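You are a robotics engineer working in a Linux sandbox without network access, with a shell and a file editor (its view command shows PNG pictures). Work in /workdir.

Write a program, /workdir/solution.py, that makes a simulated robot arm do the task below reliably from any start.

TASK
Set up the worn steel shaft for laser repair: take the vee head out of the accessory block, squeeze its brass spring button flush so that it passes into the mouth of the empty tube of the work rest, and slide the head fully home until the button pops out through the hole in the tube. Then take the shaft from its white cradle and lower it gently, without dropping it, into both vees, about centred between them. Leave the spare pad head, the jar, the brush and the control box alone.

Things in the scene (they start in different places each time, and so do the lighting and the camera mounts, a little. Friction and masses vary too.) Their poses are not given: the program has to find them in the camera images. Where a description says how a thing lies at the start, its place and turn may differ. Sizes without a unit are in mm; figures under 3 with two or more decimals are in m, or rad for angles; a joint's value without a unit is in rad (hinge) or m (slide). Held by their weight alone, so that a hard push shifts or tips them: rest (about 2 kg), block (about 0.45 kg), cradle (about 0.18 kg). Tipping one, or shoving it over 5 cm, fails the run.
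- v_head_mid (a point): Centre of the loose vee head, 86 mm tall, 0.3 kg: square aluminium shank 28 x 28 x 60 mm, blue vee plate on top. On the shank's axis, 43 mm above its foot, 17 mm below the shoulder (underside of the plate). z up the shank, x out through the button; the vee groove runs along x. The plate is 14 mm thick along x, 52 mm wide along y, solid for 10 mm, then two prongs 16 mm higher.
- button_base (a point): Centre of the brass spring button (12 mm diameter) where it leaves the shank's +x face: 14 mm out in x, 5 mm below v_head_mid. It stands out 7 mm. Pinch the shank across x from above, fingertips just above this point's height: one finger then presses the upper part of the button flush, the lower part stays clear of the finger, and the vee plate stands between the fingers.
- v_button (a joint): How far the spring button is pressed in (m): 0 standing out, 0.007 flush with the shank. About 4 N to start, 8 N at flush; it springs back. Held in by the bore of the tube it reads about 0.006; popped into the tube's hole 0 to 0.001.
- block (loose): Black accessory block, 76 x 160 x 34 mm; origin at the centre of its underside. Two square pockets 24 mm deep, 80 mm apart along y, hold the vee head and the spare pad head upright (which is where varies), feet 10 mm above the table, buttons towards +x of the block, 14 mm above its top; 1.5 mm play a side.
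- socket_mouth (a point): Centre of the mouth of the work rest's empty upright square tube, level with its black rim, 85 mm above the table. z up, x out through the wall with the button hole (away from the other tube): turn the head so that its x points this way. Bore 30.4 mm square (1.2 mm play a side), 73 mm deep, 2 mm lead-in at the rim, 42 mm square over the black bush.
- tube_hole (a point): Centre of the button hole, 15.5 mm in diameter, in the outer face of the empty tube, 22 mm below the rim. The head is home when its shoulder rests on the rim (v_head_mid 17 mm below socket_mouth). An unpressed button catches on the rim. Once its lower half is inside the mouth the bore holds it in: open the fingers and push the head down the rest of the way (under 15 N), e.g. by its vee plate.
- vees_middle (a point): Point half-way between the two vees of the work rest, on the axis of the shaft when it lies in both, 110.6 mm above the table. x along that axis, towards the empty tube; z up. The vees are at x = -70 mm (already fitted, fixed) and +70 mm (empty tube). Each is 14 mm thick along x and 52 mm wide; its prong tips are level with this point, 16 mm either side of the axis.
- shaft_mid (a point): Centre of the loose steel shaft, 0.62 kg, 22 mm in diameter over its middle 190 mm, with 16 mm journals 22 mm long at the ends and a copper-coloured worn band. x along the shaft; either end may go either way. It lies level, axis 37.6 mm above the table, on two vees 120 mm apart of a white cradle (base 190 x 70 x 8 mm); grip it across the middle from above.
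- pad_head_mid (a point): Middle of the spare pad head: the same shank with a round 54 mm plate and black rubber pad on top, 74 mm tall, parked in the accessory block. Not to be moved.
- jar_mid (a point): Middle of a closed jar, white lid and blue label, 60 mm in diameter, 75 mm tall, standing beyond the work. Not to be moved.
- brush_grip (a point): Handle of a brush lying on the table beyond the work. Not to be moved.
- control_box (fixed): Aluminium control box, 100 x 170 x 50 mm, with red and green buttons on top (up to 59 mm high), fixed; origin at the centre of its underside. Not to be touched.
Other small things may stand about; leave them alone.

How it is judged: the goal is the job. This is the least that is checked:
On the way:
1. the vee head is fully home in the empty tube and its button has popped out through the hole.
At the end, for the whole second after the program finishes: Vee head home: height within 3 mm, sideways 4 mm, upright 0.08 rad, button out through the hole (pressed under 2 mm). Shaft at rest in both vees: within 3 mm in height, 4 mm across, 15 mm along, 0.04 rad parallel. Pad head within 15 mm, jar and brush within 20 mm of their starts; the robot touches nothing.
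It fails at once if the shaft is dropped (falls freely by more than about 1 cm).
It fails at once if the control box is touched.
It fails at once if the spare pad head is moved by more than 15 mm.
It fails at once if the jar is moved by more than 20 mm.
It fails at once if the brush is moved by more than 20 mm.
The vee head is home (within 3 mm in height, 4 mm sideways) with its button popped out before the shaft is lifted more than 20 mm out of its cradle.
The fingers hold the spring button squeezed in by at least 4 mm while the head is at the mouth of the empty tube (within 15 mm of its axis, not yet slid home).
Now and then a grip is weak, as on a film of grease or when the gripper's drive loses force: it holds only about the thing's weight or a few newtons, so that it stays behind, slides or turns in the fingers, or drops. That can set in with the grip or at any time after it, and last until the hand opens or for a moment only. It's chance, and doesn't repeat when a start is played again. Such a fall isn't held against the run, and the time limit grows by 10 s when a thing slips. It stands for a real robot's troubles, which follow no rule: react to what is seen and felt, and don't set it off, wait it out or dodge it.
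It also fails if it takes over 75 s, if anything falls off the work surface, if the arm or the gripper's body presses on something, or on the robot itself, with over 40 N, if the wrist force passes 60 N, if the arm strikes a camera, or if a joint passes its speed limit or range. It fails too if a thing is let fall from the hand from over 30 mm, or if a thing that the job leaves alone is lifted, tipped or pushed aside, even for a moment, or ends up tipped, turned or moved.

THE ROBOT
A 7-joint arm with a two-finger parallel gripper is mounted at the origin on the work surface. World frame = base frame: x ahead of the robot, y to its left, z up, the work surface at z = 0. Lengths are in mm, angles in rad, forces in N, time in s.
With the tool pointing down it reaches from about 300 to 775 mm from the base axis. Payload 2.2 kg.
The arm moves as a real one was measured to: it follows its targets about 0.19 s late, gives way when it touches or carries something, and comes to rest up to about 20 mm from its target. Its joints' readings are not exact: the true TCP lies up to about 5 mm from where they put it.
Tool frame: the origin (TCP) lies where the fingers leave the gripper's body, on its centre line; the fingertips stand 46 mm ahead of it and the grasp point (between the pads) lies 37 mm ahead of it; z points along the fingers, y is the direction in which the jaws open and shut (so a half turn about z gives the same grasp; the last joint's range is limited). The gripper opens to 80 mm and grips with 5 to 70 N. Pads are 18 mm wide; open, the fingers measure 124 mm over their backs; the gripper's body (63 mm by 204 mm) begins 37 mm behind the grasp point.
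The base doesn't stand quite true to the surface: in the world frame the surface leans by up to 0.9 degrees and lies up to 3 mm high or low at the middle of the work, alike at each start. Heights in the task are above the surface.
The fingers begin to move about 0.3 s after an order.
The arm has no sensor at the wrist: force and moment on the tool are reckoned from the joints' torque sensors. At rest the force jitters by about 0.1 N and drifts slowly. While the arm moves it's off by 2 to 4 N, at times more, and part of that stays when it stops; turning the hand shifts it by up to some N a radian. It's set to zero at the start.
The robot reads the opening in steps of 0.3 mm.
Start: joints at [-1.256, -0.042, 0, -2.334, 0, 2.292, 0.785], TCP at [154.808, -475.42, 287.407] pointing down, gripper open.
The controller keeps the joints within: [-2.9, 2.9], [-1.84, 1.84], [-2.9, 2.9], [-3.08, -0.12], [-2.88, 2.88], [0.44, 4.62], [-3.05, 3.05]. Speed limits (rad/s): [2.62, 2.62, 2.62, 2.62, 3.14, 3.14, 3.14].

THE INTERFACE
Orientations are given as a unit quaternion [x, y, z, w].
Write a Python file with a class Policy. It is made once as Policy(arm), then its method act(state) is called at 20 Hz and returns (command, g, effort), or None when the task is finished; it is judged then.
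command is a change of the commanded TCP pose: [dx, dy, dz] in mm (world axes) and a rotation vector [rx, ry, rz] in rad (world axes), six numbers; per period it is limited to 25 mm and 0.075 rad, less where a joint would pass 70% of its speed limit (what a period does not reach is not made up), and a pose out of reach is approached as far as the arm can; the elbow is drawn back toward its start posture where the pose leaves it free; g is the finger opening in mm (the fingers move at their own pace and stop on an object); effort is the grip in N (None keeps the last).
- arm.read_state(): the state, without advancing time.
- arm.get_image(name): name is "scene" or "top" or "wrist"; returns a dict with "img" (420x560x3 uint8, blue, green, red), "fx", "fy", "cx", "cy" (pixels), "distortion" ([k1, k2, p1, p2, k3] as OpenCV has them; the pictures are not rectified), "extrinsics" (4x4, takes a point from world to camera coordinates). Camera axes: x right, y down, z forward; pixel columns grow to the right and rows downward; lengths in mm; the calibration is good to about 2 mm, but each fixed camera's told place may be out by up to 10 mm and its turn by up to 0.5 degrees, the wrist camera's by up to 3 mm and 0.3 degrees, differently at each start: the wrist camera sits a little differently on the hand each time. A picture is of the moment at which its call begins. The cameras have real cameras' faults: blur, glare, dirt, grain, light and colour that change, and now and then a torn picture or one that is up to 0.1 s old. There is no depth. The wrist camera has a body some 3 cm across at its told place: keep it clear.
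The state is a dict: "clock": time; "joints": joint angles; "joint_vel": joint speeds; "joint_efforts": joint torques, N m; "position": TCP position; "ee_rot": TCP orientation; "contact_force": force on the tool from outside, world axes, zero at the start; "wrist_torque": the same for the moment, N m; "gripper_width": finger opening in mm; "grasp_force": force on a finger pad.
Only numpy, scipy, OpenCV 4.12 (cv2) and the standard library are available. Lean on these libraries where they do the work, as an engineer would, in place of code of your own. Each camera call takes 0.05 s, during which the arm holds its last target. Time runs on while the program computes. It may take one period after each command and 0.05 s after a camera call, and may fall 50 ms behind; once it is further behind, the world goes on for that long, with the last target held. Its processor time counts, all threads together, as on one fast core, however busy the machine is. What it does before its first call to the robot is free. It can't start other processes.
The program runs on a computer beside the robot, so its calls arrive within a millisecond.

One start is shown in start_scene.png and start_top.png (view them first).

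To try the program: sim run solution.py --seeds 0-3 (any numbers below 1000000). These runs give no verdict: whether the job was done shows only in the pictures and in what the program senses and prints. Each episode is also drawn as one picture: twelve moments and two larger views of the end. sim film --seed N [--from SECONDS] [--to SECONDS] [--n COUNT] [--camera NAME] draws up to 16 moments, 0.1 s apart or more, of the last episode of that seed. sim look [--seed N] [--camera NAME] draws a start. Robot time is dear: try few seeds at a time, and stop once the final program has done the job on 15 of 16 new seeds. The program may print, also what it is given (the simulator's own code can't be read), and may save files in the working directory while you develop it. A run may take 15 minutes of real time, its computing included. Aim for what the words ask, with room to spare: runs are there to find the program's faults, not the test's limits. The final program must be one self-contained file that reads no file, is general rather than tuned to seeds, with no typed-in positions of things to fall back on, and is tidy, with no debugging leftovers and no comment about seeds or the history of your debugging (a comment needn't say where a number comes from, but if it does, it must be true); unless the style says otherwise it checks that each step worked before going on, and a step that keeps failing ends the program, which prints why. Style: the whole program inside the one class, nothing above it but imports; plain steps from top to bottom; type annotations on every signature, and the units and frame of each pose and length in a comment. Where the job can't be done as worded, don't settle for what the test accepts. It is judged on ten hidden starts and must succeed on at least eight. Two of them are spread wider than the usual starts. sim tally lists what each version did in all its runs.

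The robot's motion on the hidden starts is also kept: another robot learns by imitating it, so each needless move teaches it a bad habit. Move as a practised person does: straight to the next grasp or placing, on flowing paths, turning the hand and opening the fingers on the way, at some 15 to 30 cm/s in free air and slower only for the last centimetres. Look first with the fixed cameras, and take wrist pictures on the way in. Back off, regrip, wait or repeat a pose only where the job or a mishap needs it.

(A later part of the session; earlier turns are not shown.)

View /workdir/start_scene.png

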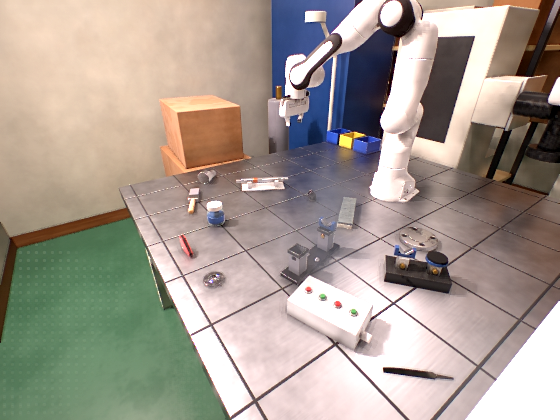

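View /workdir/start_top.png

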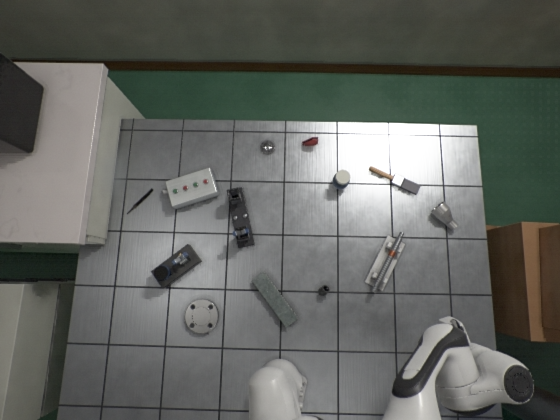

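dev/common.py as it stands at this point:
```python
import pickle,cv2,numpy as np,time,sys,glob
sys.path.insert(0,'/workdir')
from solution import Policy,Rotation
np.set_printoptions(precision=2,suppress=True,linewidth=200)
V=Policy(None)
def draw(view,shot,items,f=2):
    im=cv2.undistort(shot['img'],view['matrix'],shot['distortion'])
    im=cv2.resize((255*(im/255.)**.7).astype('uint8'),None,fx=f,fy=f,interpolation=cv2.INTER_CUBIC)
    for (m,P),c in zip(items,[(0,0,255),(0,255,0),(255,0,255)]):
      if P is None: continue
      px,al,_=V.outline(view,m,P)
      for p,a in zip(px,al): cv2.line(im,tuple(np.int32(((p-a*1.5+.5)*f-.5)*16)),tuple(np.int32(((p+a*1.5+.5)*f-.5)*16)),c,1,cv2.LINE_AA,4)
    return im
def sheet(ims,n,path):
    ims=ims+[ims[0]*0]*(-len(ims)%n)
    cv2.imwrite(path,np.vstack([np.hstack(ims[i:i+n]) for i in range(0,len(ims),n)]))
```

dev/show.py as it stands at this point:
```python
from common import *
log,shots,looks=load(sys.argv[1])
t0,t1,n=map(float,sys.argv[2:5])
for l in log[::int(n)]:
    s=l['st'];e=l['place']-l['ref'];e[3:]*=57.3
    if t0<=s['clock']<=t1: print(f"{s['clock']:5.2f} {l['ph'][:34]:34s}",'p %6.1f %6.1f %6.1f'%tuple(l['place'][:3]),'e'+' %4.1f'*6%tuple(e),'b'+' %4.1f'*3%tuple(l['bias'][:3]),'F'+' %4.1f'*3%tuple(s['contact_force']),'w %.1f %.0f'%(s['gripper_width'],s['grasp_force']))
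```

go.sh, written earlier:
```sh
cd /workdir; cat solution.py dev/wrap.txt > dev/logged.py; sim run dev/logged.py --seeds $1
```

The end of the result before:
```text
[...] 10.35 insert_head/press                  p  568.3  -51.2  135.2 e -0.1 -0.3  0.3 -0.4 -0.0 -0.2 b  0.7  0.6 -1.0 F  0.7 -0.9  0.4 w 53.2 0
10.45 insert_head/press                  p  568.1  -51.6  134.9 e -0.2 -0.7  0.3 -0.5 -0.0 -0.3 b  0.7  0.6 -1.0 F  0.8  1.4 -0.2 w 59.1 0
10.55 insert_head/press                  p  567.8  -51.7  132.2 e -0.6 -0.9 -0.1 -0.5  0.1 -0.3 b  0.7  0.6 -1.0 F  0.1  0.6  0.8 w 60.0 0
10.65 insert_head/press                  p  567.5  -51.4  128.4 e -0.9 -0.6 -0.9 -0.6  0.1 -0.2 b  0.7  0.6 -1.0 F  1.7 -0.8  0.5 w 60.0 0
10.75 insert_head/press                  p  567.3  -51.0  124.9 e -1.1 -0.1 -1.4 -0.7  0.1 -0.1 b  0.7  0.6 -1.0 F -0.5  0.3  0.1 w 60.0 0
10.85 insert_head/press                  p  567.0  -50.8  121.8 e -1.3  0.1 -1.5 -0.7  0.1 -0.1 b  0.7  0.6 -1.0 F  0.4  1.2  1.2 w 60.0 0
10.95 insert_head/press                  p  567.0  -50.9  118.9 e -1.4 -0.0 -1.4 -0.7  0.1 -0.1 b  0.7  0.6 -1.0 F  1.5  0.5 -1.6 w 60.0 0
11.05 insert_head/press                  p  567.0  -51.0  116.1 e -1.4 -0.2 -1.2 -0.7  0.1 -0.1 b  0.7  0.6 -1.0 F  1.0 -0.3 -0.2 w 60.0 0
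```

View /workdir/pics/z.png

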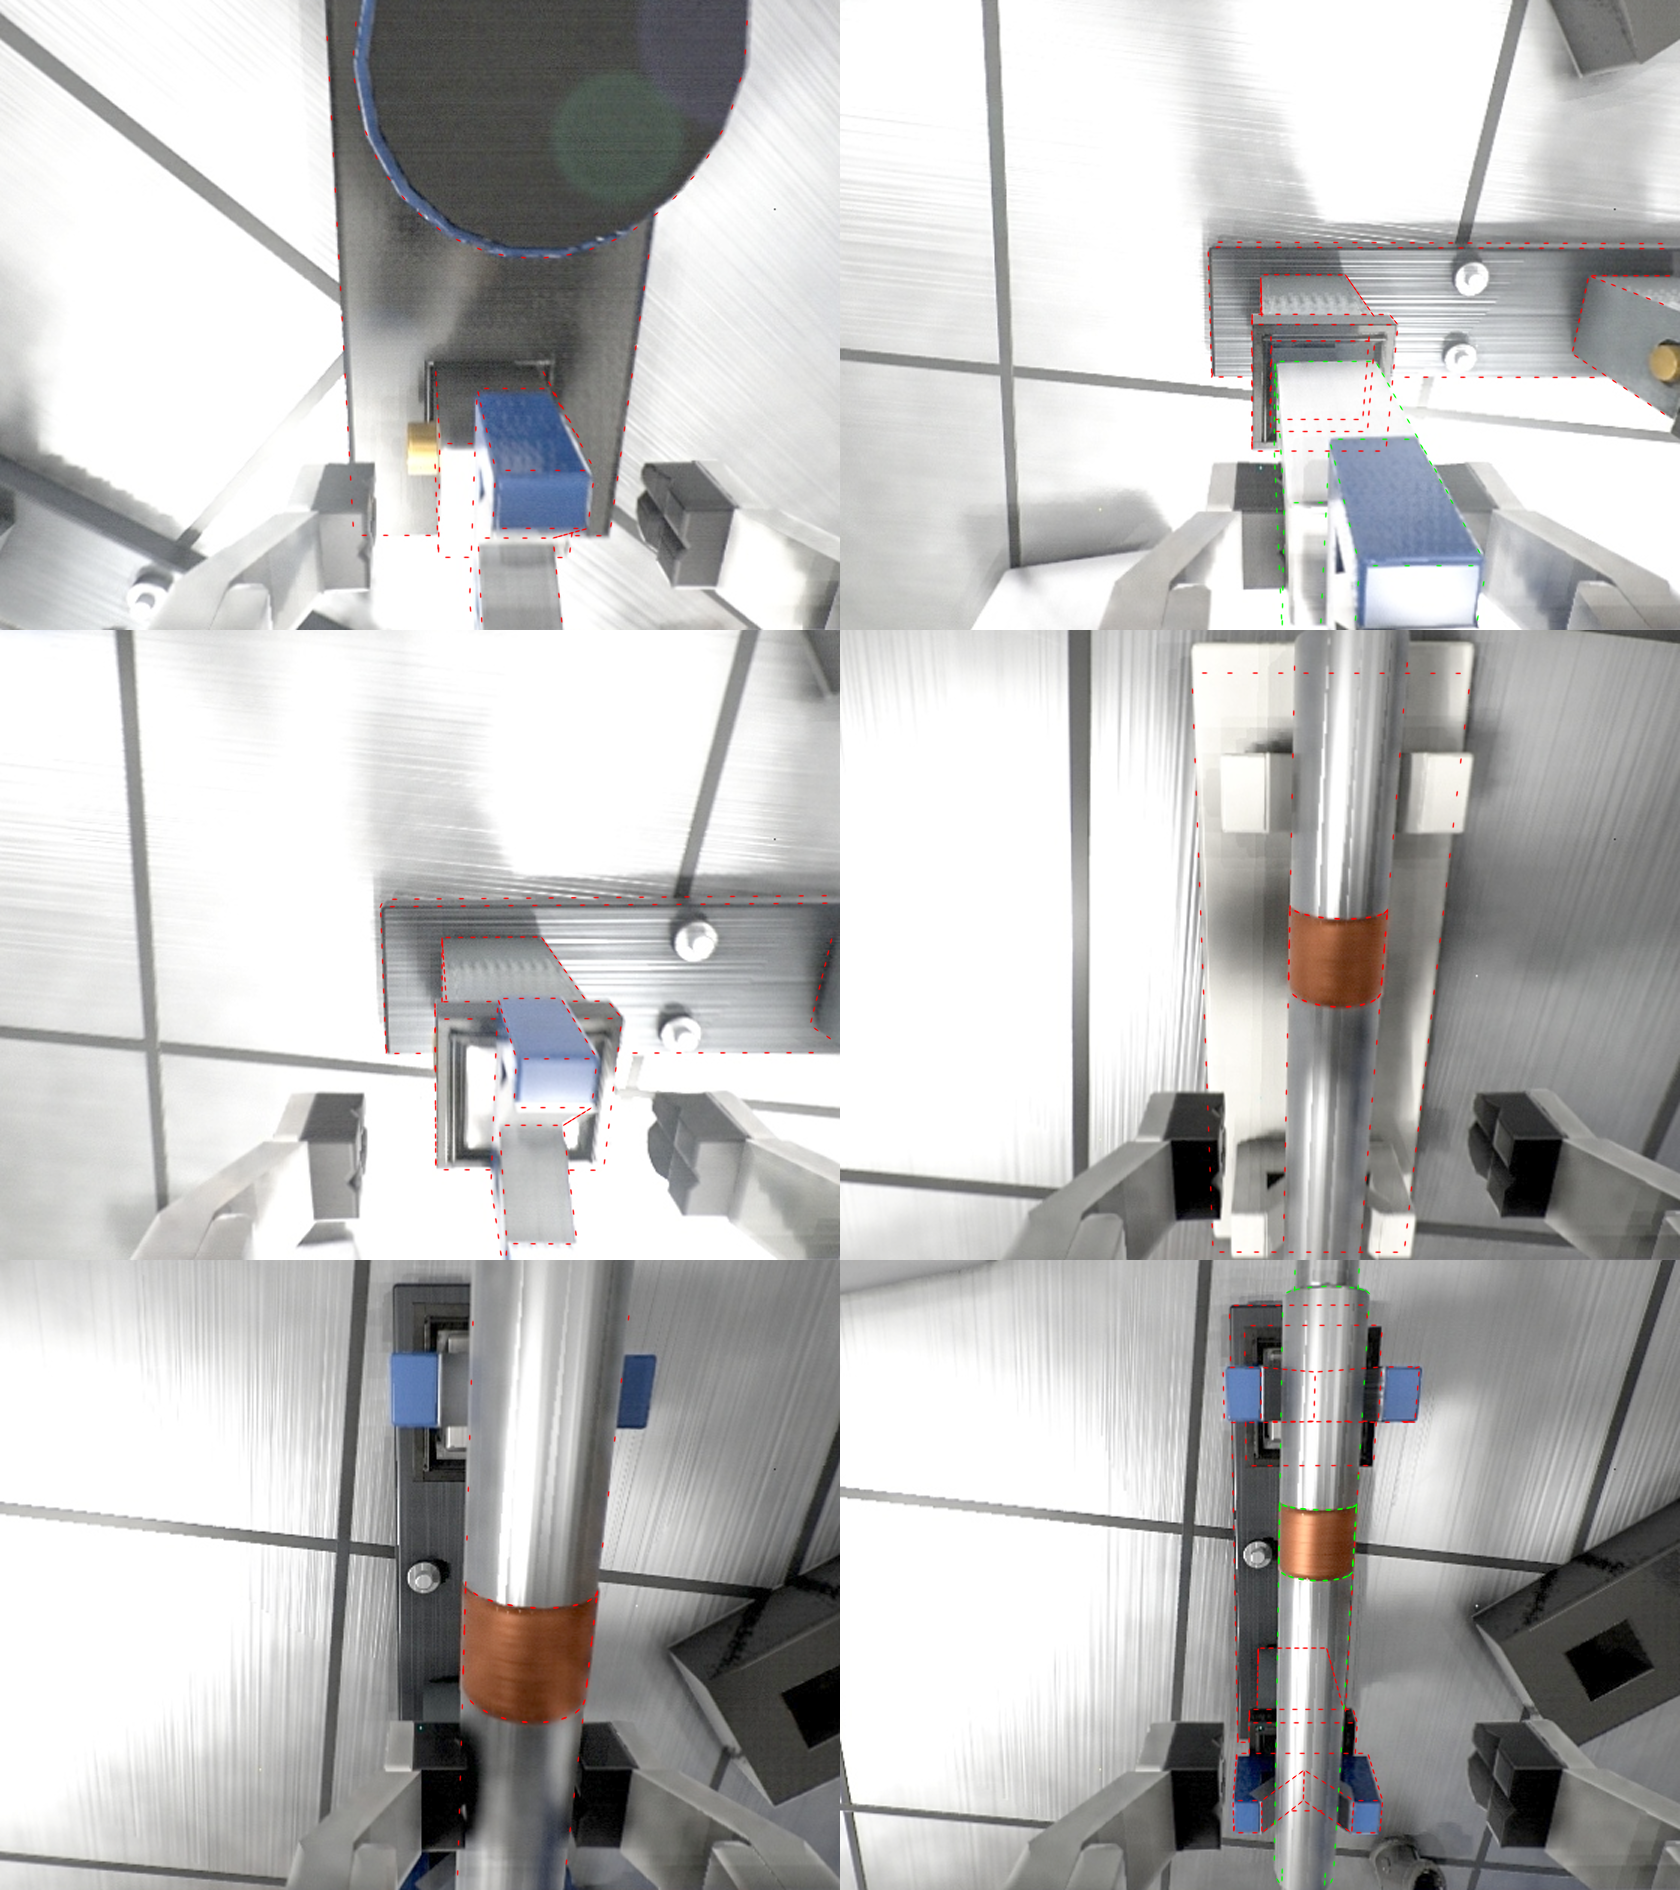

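```bash
cd /workdir; export OMP_NUM_THREADS=1 OPENBLAS_NUM_THREADS=1
cat > dev/sum.py <<'E'
from common import *
for k in sys.argv[1:]:
    log,shots,looks=load(k)
    print('RUN',k,'shift',shots[-1][4])
    prev=None;seg=[]
    for l in log:
        if l['g']==0 and l['st']['gripper_width']<33: seg.append(l['st'])
        elif seg:
            w=[s['gripper_width'] for s in seg[2:]] or [0];f=[s['grasp_force'] for s in seg[2:]] or [0]
            print('  hold %.1f-%.1f w %.1f..%.1f f %.0f..%.0f'%(seg[0]['clock'],seg[-1]['clock'],min(w),max(w),min(f),max(f)));seg=[]
    import itertools
    for (n,h),g in itertools.groupby(sorted(looks,key=lambda l:(l[1],l[5])),key=lambda l:(l[1],l[5])):
        g=list(g);ok=[l[3] for l in g if l[3] is not None]
        print('  %-12s'%n,h,'t %.1f-%.1f'%(shots[g[0][0]][0],shots[g[-1][0]][0]),' '.join('%02d'%(l[4]*100) for l in g[:16]),'' if not ok else (ok[-1][:3,3],'d0',ok[-1][:3,3]-g[0][2][:3,3],round(np.degrees(V.heading(ok[-1])-V.heading(g[0][2])),1),'sd',np.std([p[:3,3] for p in ok[-4:]],0)))
E
time bash dev/go.sh 1-6; python3 dev/sum.py 2 3 4 5 6 7 | sed 's/array//g;s/np.float64//g'
```

```text
seed 1: ran (13.22 s, 0.47 s of it while the program computed)
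  peaks (forces smoothed over 0.04 s; joint_speed as a share of its limit): {'wrist_N': 8.71, 'joint_speed': 0.26}
  printed:
    /workdir/data/run_003.pkl
    touch -0.9213339969521854
    held [ 0.16757382  0.         42.37319491] 1.943907602907359
    rim 12.875865113661007
    stopped: caught
seed 2: ran (23.52 s, 0.42 s of it while the program computed)
  peaks (forces smoothed over 0.04 s; joint_speed as a share of its limit): {'wrist_N': 14.31, 'joint_speed': 0.31}
  printed:
    /workdir/data/run_002.pkl
    touch -1.4572866155645485
    held [-0.69097946  0.         41.66803062] 0.6725746226018146
    rim 0.39488426408711064
    seat -1.5674541195590876
    held [-0.83222139  0.5080877  36.59499298]
    vees -0.8497145060062792
    done
seed 3: ran (23.93 s, 0.53 s of it while the program computed)
  peaks (forces smoothed over 0.04 s; joint_speed as a share of its limit): {'wrist_N': 14.53, 'joint_speed': 0.27}
  printed:
    /workdir/data/run_004.pkl
    touch -2.0077505061641503
    held [-0.2795344   0.         41.16622543] 0.9303521562666219
    rim 0.8650046870264845
    seat -1.1654942682124982
    held [-0.92491929  0.13236393 36.63339872]
    vees -0.6740310575133321
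    done
seed 4: ran (22.73 s, 0.58 s of it while the program computed)
  peaks (forces smoothed over 0.04 s; joint_speed as a share of its limit): {'wrist_N': 21.47, 'joint_speed': 0.35}
  printed:
    /workdir/data/run_005.pkl
    touch 0.36412072453153144
    held [ 0.98037924  0.         42.96366818] 0.5763539360824552
    rim 1.174162088662257
    seat 20.226954395911548
    held [-0.6418996  -0.3529394  36.11175698]
    vees -0.5045180808784266
    done
seed 5: ran (12.83 s, 0.43 s of it while the program computed)
  peaks (forces smoothed over 0.04 s; joint_speed as a share of its limit): {'wrist_N': 11.97, 'joint_speed': 0.36}
  printed:
    /workdir/data/run_006.pkl
    touch -0.4425888611820241
    held [-1.44516999  0.         42.58029409] -0.18156062687489793
    rim 10.251372947623736
    stopped: caught
seed 6: ran (25.78 s, 0.28 s of it while the program computed)
  peaks (forces smoothed over 0.04 s; joint_speed as a share of its limit): {'wrist_N': 14.92, 'joint_speed': 0.46}
  printed:
    /workdir/data/run_007.pkl
    touch -1.2487429551182672
    held [ 1.5100597   0.         41.56408343] -1.1071914939299177
    rim 0.6580026142221982
    seat -1.3098803247166586
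    held [-0.22542366 -0.41811764 37.09487329]
    vees 4.618390254339232
    done
seed 1 drawn, picture: /workdir/pics/film_25_1.png
seed 2 drawn, picture: /workdir/pics/film_25_2.png
seed 3 drawn, picture: /workdir/pics/film_25_3.png
seed 4 drawn, picture: /workdir/pics/film_25_4.png
seed 5 drawn, picture: /workdir/pics/film_25_5.png
seed 6 drawn, picture: /workdir/pics/film_25_6.png
6 run
RUN 2 shift [ 1.59 -0.32 -0.66]
  hold 4.6-9.5 w 27.5..27.5 f 70..74
  hold 16.3-20.5 w 20.8..21.4 f 23..70
  block        0 t 2.2-3.2 47 51 59 60 55 54 53 48 40 38 39 (([ 508.07, -287.68,   59.03]), 'd0', ([-8.49, -1.52,  6.03]), (-1.2), 'sd', ([0.16, 0.12, 0.57]))
  cradle       0 t 14.3-15.3 49 54 61 65 65 65 66 64 69 63 61 (([412.9 , 213.85,  37.9 ]), 'd0', ([-9.31, -5.08,  0.3 ]), (6.4), 'sd', ([0.05, 0.07, 0.11]))
  fitted rest  0 t 12.6-22.1 54 47 (([ 644.88, -111.01,   89.55]), 'd0', ([ 1.59, -1.01,  0.03]), (-0.3), 'sd', ([0.56, 0.41, 0.3 ]))
  head         1 t 6.2-7.4 49 50 52 54 53 52 53 53 56 55 53 52 53 (([-0.32,  0.17, 41.68]), 'd0', ([0.37, 0.17, 0.01]), (-0.0), 'sd', ([0.02, 0.01, 0.  ]))
  rest         0 t 6.2-7.4 32 36 47 54 55 53 49 51 56 53 53 51 46 (([ 643.28, -109.93,   89.36]), 'd0', ([-10.03,  -4.63,   4.36]), (-1.4), 'sd', ([0.02, 0.08, 0.11]))
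  shaft        0 t 22.1-22.1 72 (([ 574.17, -120.75,  114.81]), 'd0', ([ 0.11, -0.38, -0.3 ]), (-0.3), 'sd', ([0., 0., 0.]))
  shaft        1 t 18.9-19.3 52 53 52 53 53 (([-1.04,  0.64, 36.58]), 'd0', ([-0.21,  0.13, -0.02]), (-0.0), 'sd', ([0.02, 0.02, 0.  ]))
RUN 3 shift [0.76 1.94 0.06]
  block        0 t 2.1-3.1 42 48 61 59 61 62 59 58 59 59 59 (([ 505.28, -428.89,   59.71]), 'd0', ([  4.97, -17.91,   6.71]), (1.1), 'sd', ([0.08, 0.14, 0.17]))
  head         1 t 7.7-10.2 36 37 34 35 37 40 38 35 39 38 37 39 41 35 39 41 (([ 0.34, -0.14, 42.38]), 'd0', ([ 0.18, -0.14,  0.01]), (-0.0), 'sd', ([0.15, 0.02, 0.  ]))
  rest         0 t 7.7-10.2 34 38 55 57 51 53 53 52 53 48 50 49 54 54 52 51 (([534.82, 176.8 ,  85.6 ]), 'd0', ([ 10.42, -17.65,   0.6 ]), (-0.5), 'sd', ([0.19, 0.2 , 0.78]))
RUN 4 shift [-0.88 -0.18  0.68]
  hold 4.8-10.4 w 27.5..27.5 f 70..76
  hold 17.0-20.9 w 20.8..21.4 f 23..70
  block        0 t 2.4-3.4 46 55 64 69 69 67 66 65 64 64 60 (([ 529.44, -289.18,   59.1 ]), 'd0', ([-2.56,  6.82,  6.1 ]), (-1.3), 'sd', ([0.03, 0.04, 0.17]))
  cradle       0 t 14.9-15.9 39 43 56 61 62 60 58 60 65 62 62 (([424.38, 318.07,  37.19]), 'd0', ([ 4.2 ,  6.07, -0.41]), (-0.6), 'sd', ([0.21, 0.06, 0.25]))
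  fitted rest  0 t 13.5-22.6 46 50 (([663.05,  89.68,  88.41]), 'd0', ([ 1.38, -0.05,  0.35]), (-0.2), 'sd', ([0.55, 0.26, 0.13]))
  head         1 t 7.1-8.6 51 54 51 52 52 53 53 54 53 54 56 57 58 56 56 56 (([-0.34,  0.22, 41.18]), 'd0', ([-0.06,  0.22,  0.01]), (-0.0), 'sd', ([0.01, 0.  , 0.  ]))
  rest         0 t 7.1-8.6 26 28 43 50 51 49 52 51 54 49 43 43 44 46 45 43 (([661.67,  89.73,  88.06]), 'd0', ([1.38, 3.06, 3.06]), (0.3), 'sd', ([0.09, 0.11, 0.4 ]))
  shaft        0 t 22.6-22.6 67 (([600.07,  56.17, 113.75]), 'd0', ([ 0.02, -0.35,  0.09]), (-0.5), 'sd', ([0., 0., 0.]))
  shaft        1 t 19.4-19.8 44 39 41 43 39 (([-1.1 ,  0.54, 36.62]), 'd0', ([-0.17,  0.4 , -0.01]), (-0.0), 'sd', ([0.03, 0.12, 0.  ]))
RUN 5 shift [-1.31 -0.21 -2.38]
  hold 4.8-9.4 w 27.5..27.5 f 70..75
  hold 15.6-19.7 w 20.8..21.4 f 24..70
  block        0 t 2.4-3.4 43 63 73 74 71 66 61 59 56 52 47 (([ 508.38, -293.54,   57.76]), 'd0', ([ 8.13, -8.18,  4.76]), (-1.9), 'sd', ([0.04, 0.12, 0.39]))
  cradle       0 t 13.5-14.6 23 35 52 61 63 64 62 61 61 62 55 55 (([460.86, 343.7 ,  35.9 ]), 'd0', ([ 8.57, -0.55, -1.7 ]), (0.9), 'sd', ([0.23, 0.09, 0.47]))
  fitted rest  0 t 11.8-21.4 32 25 (([615.45, -22.02,  84.16]), 'd0', ([ 2.19, -1.03, -3.73]), (-1.0), 'sd', ([0., 0., 0.]))
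  head         1 t 6.7-7.6 49 49 48 50 50 50 50 51 52 52 (([-0.26,  0.09, 42.96]), 'd0', ([-1.24,  0.09, -0.  ]), (-0.0), 'sd', ([0.04, 0.01, 0.  ]))
  rest         0 t 6.7-7.6 38 43 50 53 55 58 57 55 55 53 (([613.27, -20.98,  87.9 ]), 'd0', ([ 8.04, -4.3 ,  2.9 ]), (0.4), 'sd', ([0.17, 0.07, 0.09]))
  shaft        0 t 21.4-21.4 69 (([544.18, -31.86, 113.32]), 'd0', ([ 0.17, -0.67, -0.17]), (-0.9), 'sd', ([0., 0., 0.]))
  shaft        1 t 18.3-18.7 53 46 46 51 51 (([-1.04,  0.56, 36.09]), 'd0', ([-0.4 ,  0.92, -0.02]), (0.0), 'sd', ([0.02, 0.01, 0.  ]))
RUN 6 shift [-2.56 -0.63 -1.61]
  block        0 t 3.4-4.4 56 58 64 72 75 72 70 63 60 53 51 (([372.94, 203.95,  53.84]), 'd0', ([0.94, 0.32, 0.84]), (-0.2), 'sd', ([0.05, 0.12, 0.3 ]))
  head         1 t 7.5-9.6 48 49 45 45 43 44 44 46 47 47 45 48 48 47 47 48 (([-1.07,  0.68, 42.58]), 'd0', ([ 0.37,  0.68, -0.  ]), (0.0), 'sd', ([0.02, 0.01, 0.  ]))
  rest         0 t 7.5-9.6 36 37 47 53 55 55 55 54 54 58 58 59 58 58 59 60 (([631.79, 161.14,  87.53]), 'd0', ([ 1.22, -0.12,  2.53]), (-1.8), 'sd', ([0.03, 0.01, 0.04]))
RUN 7 shift [-0.68 -1.03  1.62]
  hold 6.6-11.4 w 27.5..27.5 f 70..74
  hold 18.5-22.8 w 20.8..21.4 f 22..70
  block        0 t 3.5-5.1 40 46 58 64 62 61 58 53 50 49 45 49 51 52 53 54 (([399.07, 279.01,  54.78]), 'd0', ([7.09, 3.6 , 1.78]), (-4.1), 'sd', ([0.03, 0.11, 0.07]))
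  cradle       0 t 16.3-17.4 24 33 47 54 56 55 55 56 56 59 57 56 (([ 424.91, -339.08,   41.72]), 'd0', ([ 0.49, -0.94,  4.12]), (3.4), 'sd', ([0.07, 0.12, 0.48]))
  fitted rest  0 t 14.4-24.4 42 46 (([577.12,  84.89,  88.09]), 'd0', ([0.85, 0.08, 0.38]), (-0.2), 'sd', ([0.44, 0.29, 0.18]))
  head         1 t 8.3-9.3 47 50 48 49 48 50 50 53 51 49 50 (([ 0.7 ,  0.1 , 41.57]), 'd0', ([-0.81,  0.1 ,  0.01]), (-0.0), 'sd', ([0.02, 0.03, 0.01]))
  rest         0 t 8.3-9.3 29 37 45 49 54 53 49 48 51 47 49 (([576.3 ,  84.81,  87.99]), 'd0', ([ 5.22, -3.23,  2.99]), (-2.0), 'sd', ([0.1 , 0.18, 0.28]))
  shaft        0 t 24.4-24.4 68 (([511.11,  60.99, 113.44]), 'd0', ([0.6 , 0.15, 0.13]), (-0.4), 'sd', ([0., 0., 0.]))
  shaft        1 t 21.3-21.7 36 37 36 38 38 (([ 1.29, -0.63, 37.11]), 'd0', ([ 1.51, -0.22,  0.01]), (-0.0), 'sd', ([0.02, 0.04, 0.  ]))

real	2m23.333s
user	0m0.041s
sys	0m0.009s
```

```bash
cd /workdir; export OMP_NUM_THREADS=1 OPENBLAS_NUM_THREADS=1
python3 dev/show.py 3 7.6 13 2; echo; python3 dev/show.py 6 7.4 13 2; echo;  python3 dev/show.py 5 3.4 4.9 2; python3 dev/show.py 5 8.8 11.3 2; echo; python3 dev/show.py 7 21.5 23 1
```

```text
 7.62 insert_head/approach/follow/wait_f p  522.0  134.2  225.3 e -0.7 -1.7  0.3  0.4 -0.2 -0.1 b  0.4 -1.3 -2.7 F  1.7  1.8 -3.0 w 27.5 70
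 7.88 insert_head/approach               p  523.8  183.7  224.1 e -0.3 -3.3 -0.8  0.3  0.1 -0.2 b  0.6 -0.5 -2.5 F  3.1  3.0 -3.2 w 27.5 70
 8.07 insert_head/approach               p  528.1  185.0  222.4 e -1.4 -0.6  0.7 -0.0 -0.1 -0.2 b  1.0  0.2 -2.6 F  1.8  6.2 -1.2 w 27.5 70
 8.28 insert_head/approach               p  533.9  176.0  213.9 e -0.7 -0.6  0.8 -0.1  0.2 -0.5 b  1.5  0.4 -3.0 F  1.4  0.5 -1.0 w 27.5 70
 8.47 insert_head/approach               p  534.8  176.8  198.2 e  0.1  0.3  0.6  0.1  0.4 -0.1 b  1.7  0.4 -3.3 F  2.5  3.1 -0.6 w 27.5 70
 8.68 insert_head/approach               p  535.7  175.5  183.4 e  1.0 -1.0 -0.9  0.0  0.0 -0.2 b  1.4  0.6 -3.1 F  1.7  1.3 -2.2 w 27.5 70
 8.88 insert_head/approach               p  535.8  176.3  179.1 e  1.2 -0.6 -1.8  0.1  0.0 -0.1 b  0.9  1.0 -2.4 F  1.3  2.6 -0.7 w 27.5 70
 9.07 insert_head/approach               p  535.1  178.2  179.0 e  0.6  1.3 -1.6 -0.0 -0.0  0.1 b  0.7  0.5 -1.7 F  2.8  1.8 -3.2 w 27.5 70
 9.28 insert_head/approach               p  535.9  176.7  179.1 e  1.4 -0.2 -1.4  0.1  0.0 -0.1 b  0.2  0.4 -1.1 F  1.2  3.9 -3.9 w 27.5 70
 9.47 insert_head/approach               p  535.5  177.7  179.4 e  1.0  1.0 -1.1  0.0 -0.0  0.2 b -0.3  0.1 -0.7 F  2.6  2.1 -2.8 w 27.5 70
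 9.68 insert_head/approach               p  535.4  177.4  179.8 e  1.1  0.6 -0.2 -0.0 -0.1 -0.0 b -0.7 -0.2 -0.5 F  3.2  3.5 -2.1 w 27.5 70
 9.88 insert_head/approach               p  535.6  176.0  179.5 e  1.2 -0.8 -0.4  0.1 -0.1 -0.2 b -1.2 -0.0 -0.4 F -0.0  3.0 -3.1 w 27.5 70
10.07 insert_head/approach               p  535.6  175.8  179.6 e  1.2 -1.0 -0.5  0.0 -0.1 -0.1 b -1.7  0.4 -0.2 F  2.3  1.9 -2.5 w 27.5 70
10.22 insert_head/press                  p  534.3  178.1  179.4 e -0.1  1.3 -0.4 -0.1 -0.1  0.2 b -1.8  0.2 -0.1 F  2.7  1.8 -4.5 w 27.5 70
10.32 insert_head/press                  p  534.1  178.3  179.4 e -0.2  1.5 -0.4 -0.1 -0.1  0.1 b -1.8 -0.1 -0.0 F  2.2  2.0 -2.0 w 27.5 70
10.43 insert_head/press                  p  534.4  177.1  179.0 e -0.1  0.3  0.3  0.1  0.0 -0.1 b -1.8 -0.2 -0.0 F  2.5  3.4 -1.2 w 27.5 70
10.53 insert_head/press                  p  534.7  175.1  177.2 e  0.2 -1.8  1.4 -0.1  0.1 -0.2 b -1.8  0.1 -0.3 F  2.0  4.1 -2.0 w 27.5 70
10.62 insert_head/press                  p  535.0  175.8  175.8 e  0.5 -1.1  3.0 -0.2 -0.2 -0.1 b -1.9  0.4 -0.8 F  2.9  2.1 -2.5 w 27.5 70
10.72 insert_head/press                  p  534.0  177.6  173.2 e -0.5  0.7  3.4 -0.3 -0.2  0.1 b -1.9  0.4 -1.4 F  3.9  1.4 -1.5 w 27.5 70
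10.82 insert_head/press                  p  533.7  177.7  169.3 e -0.7  0.7  2.6 -0.3 -0.2  0.1 b -1.8  0.3 -1.9 F  3.7  4.3 -1.3 w 27.5 70
10.93 insert_head/press                  p  534.0  176.8  165.0 e -0.5 -0.1  1.2 -0.2 -0.1 -0.1 b -1.7  0.4 -2.3 F  1.8  2.3 -3.9 w 27.5 70
11.03 insert_head/press                  p  534.2  176.3  160.9 e -0.2 -0.6  0.1 -0.0 -0.1 -0.3 b -1.7  0.4 -2.3 F  3.9  4.6 -2.3 w 27.5 70
11.12 insert_head/press                  p  534.4  176.1  157.4 e -0.0 -0.8 -0.4 -0.1 -0.1 -0.3 b -1.7  0.4 -2.3 F  3.7  2.4 -3.4 w 27.5 70
11.22 insert_head/press                  p  534.1  176.7  154.2 e -0.4 -0.2 -0.6 -0.2 -0.1 -0.2 b -1.7  0.4 -2.3 F  1.2  0.3 -2.1 w 27.5 70
11.32 insert_head/press                  p  533.9  177.1  151.4 e -0.6  0.2 -0.4 -0.4 -0.2 -0.1 b -1.7  0.4 -2.3 F  3.1  3.0 -1.3 w 27.5 70
11.43 insert_head/press                  p  533.9  177.0  148.7 e -0.6  0.1 -0.1 -0.4 -0.2 -0.1 b -1.7  0.4 -2.3 F  3.1  1.9 -1.4 w 27.5 70
11.53 insert_head/press                  p  533.9  177.0  145.8 e -0.6  0.1  0.1 -0.5 -0.2 -0.0 b -1.7  0.4 -2.3 F  3.7  2.4 -0.8 w 27.5 70
11.62 insert_head/press                  p  534.2  177.1  145.0 e -0.3  0.1  2.2 -0.5 -0.4 -0.0 b -1.7  0.4 -2.3 F  1.2  2.3  2.0 w 27.5 70
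11.72 insert_head/press                  p  534.4  177.1  144.9 e -0.1  0.2  5.1 -0.5 -0.5  0.0 b -1.7  0.4 -2.3 F  0.8  2.0  2.2 w 27.5 70
11.82 insert_head/press                  p  534.7  177.2  144.7 e  0.2  0.3  7.9 -0.6 -0.6  0.0 b -1.7  0.4 -2.3 F -0.7  1.2  4.3 w 27.5 70
11.93                                    p  535.1  177.3  144.5 e  0.6  0.4  0.0 -0.6 -0.7  0.0 b -1.7  0.4 -2.3 F -0.1  0.7  6.3 w 27.5 70

 7.48 insert_head/approach               p  595.5  170.4  222.9 e  0.4  2.0 -2.1  0.0  0.2  0.0 b -1.7 -1.2 -0.4 F  4.7 -5.9 -3.8 w 27.5 70
 7.68 insert_head/approach               p  624.8  164.6  222.5 e -0.9  1.3 -2.0 -0.1  0.3 -0.1 b -1.4 -1.8  0.4 F  2.5 -6.9 -3.1 w 27.5 70
 7.88 insert_head/approach               p  629.6  161.0  220.6 e -1.2 -0.2  0.3 -0.3  0.4  0.3 b -0.8 -1.8  0.6 F  2.1 -5.6 -2.8 w 27.5 70
 8.08 insert_head/approach               p  629.7  159.3  210.8 e -1.2 -1.8  2.7 -0.3  0.3  0.1 b -0.2 -1.1 -0.3 F  2.9 -4.9 -0.7 w 27.5 70
 8.28 insert_head/approach               p  629.8  159.6  192.5 e -1.2 -1.7  0.9 -0.2  0.2  0.1 b  0.4 -0.3 -1.0 F  2.6 -7.1 -4.2 w 27.5 70
 8.48 insert_head/approach               p  630.8  160.1  181.2 e -0.3 -1.1 -2.1 -0.0  0.0  0.1 b  0.7  0.3 -0.4 F  3.6 -6.0 -3.3 w 27.5 70
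 8.68 insert_head/approach               p  631.3  160.7  180.8 e  0.1 -0.8 -1.8 -0.0 -0.1  0.1 b  0.7  0.6  0.5 F  3.6 -6.9 -2.4 w 27.5 70
 8.88 insert_head/approach               p  631.8  160.9  181.5 e  0.7 -0.8 -0.8  0.0 -0.2  0.1 b  0.3  0.9  0.8 F  1.9 -7.5 -2.6 w 27.5 70
 9.08 insert_head/approach               p  631.8  161.0  181.5 e  0.8 -0.7 -0.7  0.1 -0.2 -0.0 b -0.1  1.2  1.1 F  2.3 -7.2 -3.0 w 27.5 70
 9.28 insert_head/approach               p  631.5  162.3  181.5 e  0.5  0.6 -0.7  0.1 -0.2  0.1 b -0.4  1.1  1.4 F  2.8 -7.1 -1.3 w 27.5 70
 9.48 insert_head/approach               p  631.1  163.1  181.4 e  0.2  1.4 -0.7  0.1 -0.1  0.2 b -0.6  0.4  1.7 F  2.5 -7.7 -2.1 w 27.5 70
 9.63 insert_head/press                  p  631.3  161.8  181.3 e  0.4  0.1 -0.8  0.0 -0.1  0.1 b -0.7  0.3  1.9 F  3.9 -5.9 -1.7 w 27.5 70
 9.73 insert_head/press                  p  631.5  161.2  181.3 e  0.5 -0.5 -0.8 -0.0 -0.1  0.0 b -0.8  0.4  2.1 F  3.7 -5.8 -2.7 w 27.5 70
 9.83 insert_head/press                  p  631.3  161.2  180.9 e  0.4 -0.5  0.2 -0.0 -0.1  0.0 b -0.9  0.5  2.1 F  3.2 -5.5 -2.0 w 27.5 70
 9.93 insert_head/press                  p  630.7  161.2  179.2 e -0.2 -0.5  1.3 -0.0  0.1  0.0 b -0.9  0.6  1.9 F  4.2 -7.3 -3.8 w 27.5 70
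10.03 insert_head/press                  p  630.1  161.4  176.7 e -0.8 -0.3  1.8 -0.1  0.3  0.0 b -0.7  0.7  1.6 F  3.4 -6.9 -3.3 w 27.5 70
10.13 insert_head/press                  p  630.1  161.6  173.7 e -0.8 -0.1  1.8 -0.1  0.3  0.1 b -0.5  0.7  1.2 F  3.9 -5.5 -3.5 w 27.5 70
10.23 insert_head/press                  p  630.6  161.7  170.6 e -0.3  0.0  1.7 -0.1  0.1  0.1 b -0.3  0.8  0.9 F  4.7 -6.1 -2.7 w 27.5 70
10.33 insert_head/press                  p  630.7  161.5  167.2 e -0.2 -0.2  1.3 -0.1  0.1  0.0 b -0.3  0.8  0.6 F  3.5 -6.7 -1.8 w 27.5 70
10.43 insert_head/press                  p  630.8  161.3  163.4 e -0.2 -0.4  0.5 -0.1  0.1  0.0 b -0.3  0.8  0.6 F  1.4 -4.6 -3.6 w 27.5 70
10.53 insert_head/press                  p  630.7  161.3  159.8 e -0.2 -0.4 -0.1 -0.1  0.1  0.0 b -0.3  0.8  0.6 F  3.5 -5.4 -2.9 w 27.5 70
10.63 insert_head/press                  p  630.7  161.3  156.6 e -0.2 -0.4 -0.4 -0.1  0.1  0.0 b -0.3  0.8  0.6 F  2.9 -6.8 -2.3 w 27.5 70
10.73 insert_head/press                  p  630.7  161.3  153.6 e -0.2 -0.4 -0.3 -0.1  0.1  0.0 b -0.3  0.8  0.6 F  3.5 -7.9 -1.0 w 27.5 70
10.83 insert_head/press                  p  630.7  161.4  150.8 e -0.2 -0.3 -0.1 -0.1  0.1  0.0 b -0.3  0.8  0.6 F  2.6 -5.0 -0.5 w 27.5 70
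10.93 insert_head/press                  p  630.7  161.4  148.0 e -0.2 -0.4  0.1 -0.1  0.1  0.0 b -0.3  0.8  0.6 F  3.0 -6.5 -2.5 w 27.5 70
11.03 insert_head/press                  p  630.6  161.3  145.3 e -0.3 -0.4  0.4 -0.1  0.1  0.0 b -0.3  0.8  0.6 F  0.6 -7.7  4.3 w 27.5 70
11.13 insert_head/press                  p  630.6  161.3  145.2 e -0.3 -0.4  3.3 -0.2  0.1  0.0 b -0.3  0.8  0.6 F  1.0 -7.5  2.1 w 27.5 70
11.23 insert_head/press                  p  630.6  161.3  145.1 e -0.4 -0.4  6.2 -0.2  0.1  0.0 b -0.3  0.8  0.6 F  1.4 -7.7  3.0 w 27.5 70
11.33 insert_head/press                  p  630.6  161.3  144.9 e -0.4 -0.4  9.0 -0.2  0.1  0.0 b -0.3  0.8  0.6 F  1.0 -7.8  4.0 w 27.5 70
11.43 insert_head/press                  p  630.5  161.3  144.6 e -0.4 -0.4 11.7 -0.2  0.1  0.1 b -0.3  0.8  0.6 F -0.2 -7.3  5.5 w 27.5 70
11.53                                    p  630.6  161.3  143.8 e -0.4 -0.4  0.0 -0.2  0.1  0.1 b -0.3  0.8  0.6 F -1.1 -6.8  7.2 w 27.5 70

 3.43 pick_head/press                    p  508.7 -293.1  108.2 e  0.2  0.2 -2.5 -0.1 -0.1 -0.0 b  2.5 -1.2 -1.8 F  3.8  3.0  0.1 w 56.0 0
 3.53 pick_head/press                    p  509.1 -293.4  105.4 e  0.6 -0.2 -2.6 -0.2 -0.2 -0.0 b  2.3 -1.2 -1.3 F  1.7  4.3  1.2 w 56.0 0
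 3.63 pick_head/press                    p  509.0 -293.4  105.2 e  0.6 -0.1 -1.9 -0.2 -0.2 -0.0 b  2.2 -1.1 -0.9 F  2.4  4.8  0.6 w 56.0 0
 3.73 pick_head/press                    p  508.6 -293.7  104.5 e  0.2 -0.4 -0.8 -0.2 -0.1 -0.0 b  2.1 -1.0 -0.7 F  1.6  4.3  1.6 w 56.0 0
 3.83 pick_head/press                    p  507.9 -294.5  103.2 e -0.4 -1.3 -0.2 -0.3 -0.1 -0.1 b  2.1 -0.7 -0.6 F  1.4  5.2  2.3 w 56.0 0
 3.93 pick_head/press                    p  507.6 -294.8  101.2 e -0.8 -1.5 -0.2 -0.4  0.0 -0.1 b  2.3 -0.3 -0.6 F  1.7  4.2  1.4 w 56.0 0
 4.03 pick_head/press                    p  508.5 -294.6  100.7 e  0.1 -1.3  1.3 -0.4 -0.1 -0.2 b  2.3  0.1 -0.7 F  0.9  4.6  3.2 w 56.0 0
 4.13 pick_head/press                    p  509.0 -294.6  100.7 e  0.6 -1.3  3.3 -0.1 -0.3 -0.3 b  2.1  0.4 -1.3 F  0.8  3.1  5.6 w 56.0 0
 4.23 pick_head/close/wait_for           p  508.9 -295.1  100.5 e  0.5 -1.8  0.0 -0.2 -0.3 -0.2 b  2.0  0.7 -1.6 F  1.0  3.4  6.7 w 56.0 0
 4.33 pick_head/close/wait_for           p  509.2 -295.4  100.4 e  0.9 -2.1 -0.1 -0.6 -0.2 -0.0 b  1.8  1.3 -1.5 F  0.2  2.8  8.2 w 56.0 0
 4.43 pick_head/close/wait_for           p  510.0 -294.0  100.7 e  1.6 -0.7  0.1 -0.4 -0.2 -0.1 b  1.4  1.6 -1.6 F  2.1  5.1  0.5 w 56.0 0
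 4.53 pick_head/close/wait_for           p  509.8 -293.6  100.4 e  1.4 -0.3 -0.1 -0.0 -0.3 -0.1 b  1.1  1.7 -1.6 F  1.4  3.9  0.2 w 56.0 0
 4.63 pick_head/close/wait_for           p  509.8 -293.5  100.4 e  1.4 -0.2 -0.1  0.1 -0.3 -0.0 b  0.7  1.7 -1.5 F  1.5  4.2  1.0 w 49.9 0
 4.73 pick_head/close/wait_for           p  509.6 -293.5  100.1 e  1.2 -0.2 -0.4 -0.1 -0.2  0.1 b  0.4  1.8 -1.5 F  1.8  4.5  2.3 w 40.4 0
 4.83 pick_head/close/wait_for           p  509.5 -292.9  100.1 e  1.1  0.4 -0.4 -0.3  0.1  0.2 b  0.4  1.8 -1.5 F  0.8  3.9  1.7 w 30.3 7
 8.83 insert_head/press                  p  613.5  -20.2  150.9 e  0.1  1.0 -0.7 -0.7  0.0  0.1 b  0.9  0.5 -0.7 F  0.9 -1.0 -2.5 w 27.5 70
 8.93 insert_head/press                  p  613.5  -20.1  148.0 e  0.1  1.1 -0.6 -0.8  0.0  0.1 b  0.9  0.5 -0.7 F  0.6  0.8 -1.9 w 27.5 70
 9.03 insert_head/press                  p  613.4  -20.1  145.1 e  0.0  1.2 -0.5 -0.9  0.0  0.1 b  0.9  0.5 -0.7 F  1.4  1.7 -2.7 w 27.5 70
 9.13 insert_head/press                  p  613.3  -20.1  142.1 e -0.0  1.2 -0.5 -0.9  0.0  0.1 b  0.9  0.5 -0.7 F  1.8  3.8 -1.1 w 27.5 70
 9.23 insert_head/press                  p  613.2  -20.1  139.1 e -0.2  1.1 -0.6 -0.9  0.0 -0.0 b  0.9  0.5 -0.7 F  2.3  2.7 -0.4 w 27.5 70
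 9.33 insert_head/press                  p  613.1  -20.2  136.0 e -0.3  1.1 -0.6 -0.9  0.0 -0.1 b  0.9  0.5 -0.7 F  1.1  2.5 -1.4 w 27.5 70
 9.43 insert_head/press                  p  613.2  -20.1  135.1 e -0.2  1.1  1.5 -0.9 -0.0 -0.2 b  0.9  0.5 -0.7 F -3.7  2.9  6.5 w 27.5 74
 9.53 insert_head/wait_for               p  613.1  -20.1  135.0 e -0.2  1.1 -0.0 -1.0 -0.0 -0.2 b  0.9  0.5 -0.7 F -3.5  2.5  8.8 w 27.5 75
 9.63 insert_head/wait_for               p  613.2  -20.2  135.1 e -0.2  1.1  0.1 -0.8 -0.0 -0.4 b  0.9  0.5 -0.7 F -1.4  0.9  5.8 w 27.5 74
 9.73 insert_head/wait_for               p  613.1  -20.4  135.1 e -0.2  0.9  0.1 -0.6 -0.0 -0.5 b  0.9  0.5 -0.7 F -1.3  1.2  4.7 w 27.5 74
 9.83 insert_head/wait_for               p  613.1  -20.5  135.1 e -0.3  0.7  0.1 -0.5 -0.0 -0.6 b  0.9  0.5 -0.7 F  0.7  1.4  3.1 w 30.0 10
 9.93 insert_head/wait_for               p  612.5  -21.4  135.2 e -0.8 -0.1  0.2 -0.5  0.1 -0.7 b  0.9  0.5 -0.7 F -4.3  2.2  6.3 w 38.6 4
10.03 insert_head/press                  p  612.5  -22.4  135.2 e -0.9 -1.2  0.2 -0.4  0.1 -0.8 b  0.9  0.5 -0.7 F -4.1  2.5  4.2 w 48.3 4
10.13 insert_head/press                  p  612.4  -23.2  135.2 e -0.9 -1.9  0.2 -0.4  0.1 -0.8 b  0.9  0.5 -0.7 F -1.7  2.0  4.7 w 57.5 4
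10.23 insert_head/press                  p  612.4  -23.3  135.1 e -1.0 -2.1  1.4 -0.6  0.1 -0.8 b  0.9  0.5 -0.7 F -4.8  2.9  8.7 w 59.7 6
10.33 insert_head/press                  p  612.4  -23.2  135.0 e -1.0 -1.9  4.2 -0.8  0.1 -0.7 b  0.9  0.5 -0.7 F -6.6  1.6 11.8 w 60.0 7
10.43 insert_head/press                  p  612.5  -23.1  135.0 e -0.9 -1.8  7.1 -0.9  0.1 -0.7 b  0.9  0.5 -0.7 F -7.1  0.9 12.0 w 60.0 7
10.53 insert_head/press                  p  612.6  -23.0  135.0 e -0.7 -1.7 10.2 -1.0  0.1 -0.6 b  0.9  0.5 -0.7 F -6.7  1.8 12.6 w 60.0 7
10.63 insert_head/press                  p  612.7  -22.9  135.0 e -0.7 -1.7 13.1 -1.1  0.0 -0.6 b  0.9  0.5 -0.7 F -6.3  1.8 11.8 w 60.0 7
10.73 insert_head/press                  p  612.9  -22.9  134.9 e -0.4 -1.6 16.0 -1.1 -0.0 -0.7 b  0.9  0.5 -0.7 F -6.8  1.9 12.9 w 60.0 8
10.83 insert_head/press                  p  613.4  -22.9  134.7 e  0.0 -1.6 18.9 -1.1 -0.2 -0.7 b  0.9  0.5 -0.7 F -6.5  1.1 14.5 w 60.0 9
10.93 insert_head/press                  p  613.9  -22.8  134.6 e  0.5 -1.6 21.7 -1.1 -0.4 -0.8 b  0.9  0.5 -0.7 F -6.5  3.7 15.4 w 60.0 10
11.03 insert_head/press                  p  614.4  -22.8  134.4 e  1.1 -1.6 24.5 -1.1 -0.6 -0.8 b  0.9  0.5 -0.7 F -6.3  1.6 18.2 w 60.0 10
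11.13 insert_head/press                  p  615.0  -22.8  134.2 e  1.6 -1.5 27.3 -1.1 -0.7 -0.9 b  0.9  0.5 -0.7 F -8.0  2.1 19.1 w 60.0 11
11.23 pick_shaft/rise/wait_for           p  615.5  -22.8  134.0 e  0.3  0.0 -0.1  0.0 -0.1 -0.0 b  0.9  0.5 -0.7 F -8.5  1.9 21.0 w 60.0 12

21.56 lay_shaft                          p  509.8   59.0  182.3 e -0.7 -1.7  2.9  0.0  0.3 -0.1 b -0.5 -1.0 -12.0 F -6.7 -2.7 -4.6 w 20.8 70
21.66 lay_shaft                          p  509.5   59.9  176.1 e -1.0 -1.0  3.7 -0.0  0.4 -0.1 b -0.2 -0.8 -12.0 F -5.9 -2.9 -3.4 w 20.8 70
21.71 lay_shaft/press                    p  509.6   60.3  172.5 e -0.9 -0.6  3.8 -0.1  0.4 -0.1 b -0.1 -0.8 -12.0 F -8.5 -2.9 -3.9 w 20.8 70
21.76 lay_shaft/press                    p  509.8   60.8  168.9 e -0.7 -0.1  3.6 -0.1  0.3 -0.1 b  0.0 -0.7 -12.0 F -7.5 -3.9 -4.0 w 20.8 70
21.81 lay_shaft/press                    p  510.0   61.2  165.6 e -0.5  0.3  3.2 -0.0  0.2 -0.1 b  0.1 -0.8 -12.0 F -6.6 -1.1 -5.0 w 20.8 70
21.86 lay_shaft/press                    p  510.3   61.5  162.9 e -0.2  0.6  2.6 -0.0  0.1 -0.1 b  0.1 -0.8 -12.0 F -6.2 -1.2 -5.4 w 20.8 70
21.91 lay_shaft/press                    p  510.5   61.6  160.8 e  0.0  0.8  2.0 -0.0  0.1 -0.1 b  0.1 -0.9 -12.0 F -7.1 -1.2 -4.4 w 20.8 70
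21.96 lay_shaft/press                    p  510.7   61.6  159.3 e  0.2  0.7  1.6 -0.0  0.0 -0.1 b  0.1 -1.0 -12.0 F -7.3 -1.5 -5.8 w 20.8 70
22.01 lay_shaft/press                    p  510.7   61.4  158.0 e  0.2  0.6  1.3 -0.0  0.0 -0.1 b  0.1 -1.0 -12.0 F -5.5 -2.0 -4.9 w 20.8 70
22.06 lay_shaft/press                    p  510.8   61.2  157.0 e  0.3  0.3  1.1 -0.0  0.0 -0.1 b  0.1 -1.1 -12.0 F -8.2 -1.0 -5.1 w 20.8 70
22.11 lay_shaft/press                    p  510.8   60.9  156.1 e  0.3  0.1  1.2 -0.0 -0.0 -0.1 b  0.0 -1.1 -12.0 F -8.5 -0.2 -4.0 w 20.8 70
22.16 lay_shaft/press                    p  510.9   60.7  155.4 e  0.4 -0.1  1.3 -0.1 -0.0 -0.2 b  0.0 -1.0 -12.0 F -9.9 -0.1  1.7 w 20.8 70
22.21 lay_shaft/press                    p  511.0   61.0  155.5 e  0.5  0.2  2.3 -0.1 -0.1 -0.1 b -0.1 -1.1 -12.0 F -7.7 -1.4 -1.9 w 20.8 70
22.26 lay_shaft/press                    p  511.1   61.1  155.4 e  0.6  0.3  3.2 -0.1 -0.1 -0.1 b -0.1 -1.1 -12.0 F -8.0 -1.7 -1.1 w 20.8 70
22.31 lay_shaft/press                    p  511.2   61.1  155.4 e  0.7  0.3  4.0 -0.1 -0.1 -0.1 b -0.2 -1.1 -12.0 F -9.1 -1.2 -1.1 w 20.8 70
22.36 lay_shaft/press                    p  511.2   61.2  155.4 e  0.7  0.4  4.9 -0.2 -0.2 -0.1 b -0.3 -1.1 -12.0 F -9.4 -1.3  0.0 w 20.8 70
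22.41 lay_shaft/press                    p  511.3   61.3  155.4 e  0.8  0.4  5.8 -0.2 -0.2 -0.0 b -0.4 -1.1 -12.0 F -10.0 -1.6  0.1 w 20.8 70
22.46 lay_shaft/press                    p  511.3   61.3  155.3 e  0.8  0.5  6.6 -0.2 -0.2 -0.0 b -0.5 -1.1 -12.0 F -10.2 -1.3  0.1 w 20.8 70
22.51 lay_shaft/press                    p  511.4   61.4  155.3 e  0.9  0.5  7.5 -0.2 -0.3 -0.0 b -0.6 -1.2 -12.0 F -10.8 -1.4  0.6 w 20.8 70
22.56 lay_shaft/press                    p  511.4   61.4  155.2 e  0.9  0.6  8.3 -0.3 -0.3 -0.0 b -0.8 -1.2 -12.0 F -11.5 -1.2  1.2 w 20.8 70
22.61 lay_shaft/press                    p  511.4   61.5  155.2 e  0.9  0.6  9.2 -0.3 -0.3  0.0 b -0.9 -1.2 -12.0 F -11.2 -0.8  1.2 w 20.8 70
22.66 lay_shaft/press                    p  511.5   61.5  155.1 e  1.0  0.7 10.1 -0.3 -0.4  0.0 b -1.0 -1.2 -12.0 F -11.2 -0.2  1.0 w 20.8 70
22.71 lay_shaft/press                    p  511.5   61.5  155.1 e  1.0  0.7 10.9 -0.3 -0.4  0.0 b -1.2 -1.3 -12.0 F -11.1  0.3  2.2 w 20.8 70
22.76 lay_shaft/press                    p  511.5   61.6  155.0 e  1.0  0.8 11.8 -0.3 -0.4  0.0 b -1.3 -1.3 -12.0 F -11.1  0.3  2.5 w 20.8 70
22.81 lay_shaft/wait_for                 p  511.5   61.6  155.0 e  1.0  0.8  0.0 -0.4 -0.4  0.1 b -1.5 -1.3 -12.0 F -11.2  0.6  4.1 w 20.8 70
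22.86 lay_shaft/wait_for                 p  511.5   61.7  155.0 e  1.0  0.8 -0.0 -0.4 -0.5  0.0 b -1.7 -1.4 -12.0 F -11.6  0.8  3.9 w 20.8 70
22.91 lay_shaft/wait_for                 p  511.5   61.8  155.0 e  1.0  0.9 -0.1 -0.3 -0.5 -0.0 b -1.8 -1.4 -12.0 F -9.4 -1.1  3.5 w 20.8 70
22.96 lay_shaft/wait_for                 p  511.3   61.7  154.9 e  0.8  0.8 -0.1 -0.1 -0.4 -0.3 b -1.9 -1.5 -12.0 F -6.8 -3.2  0.7 w 20.8 70
```

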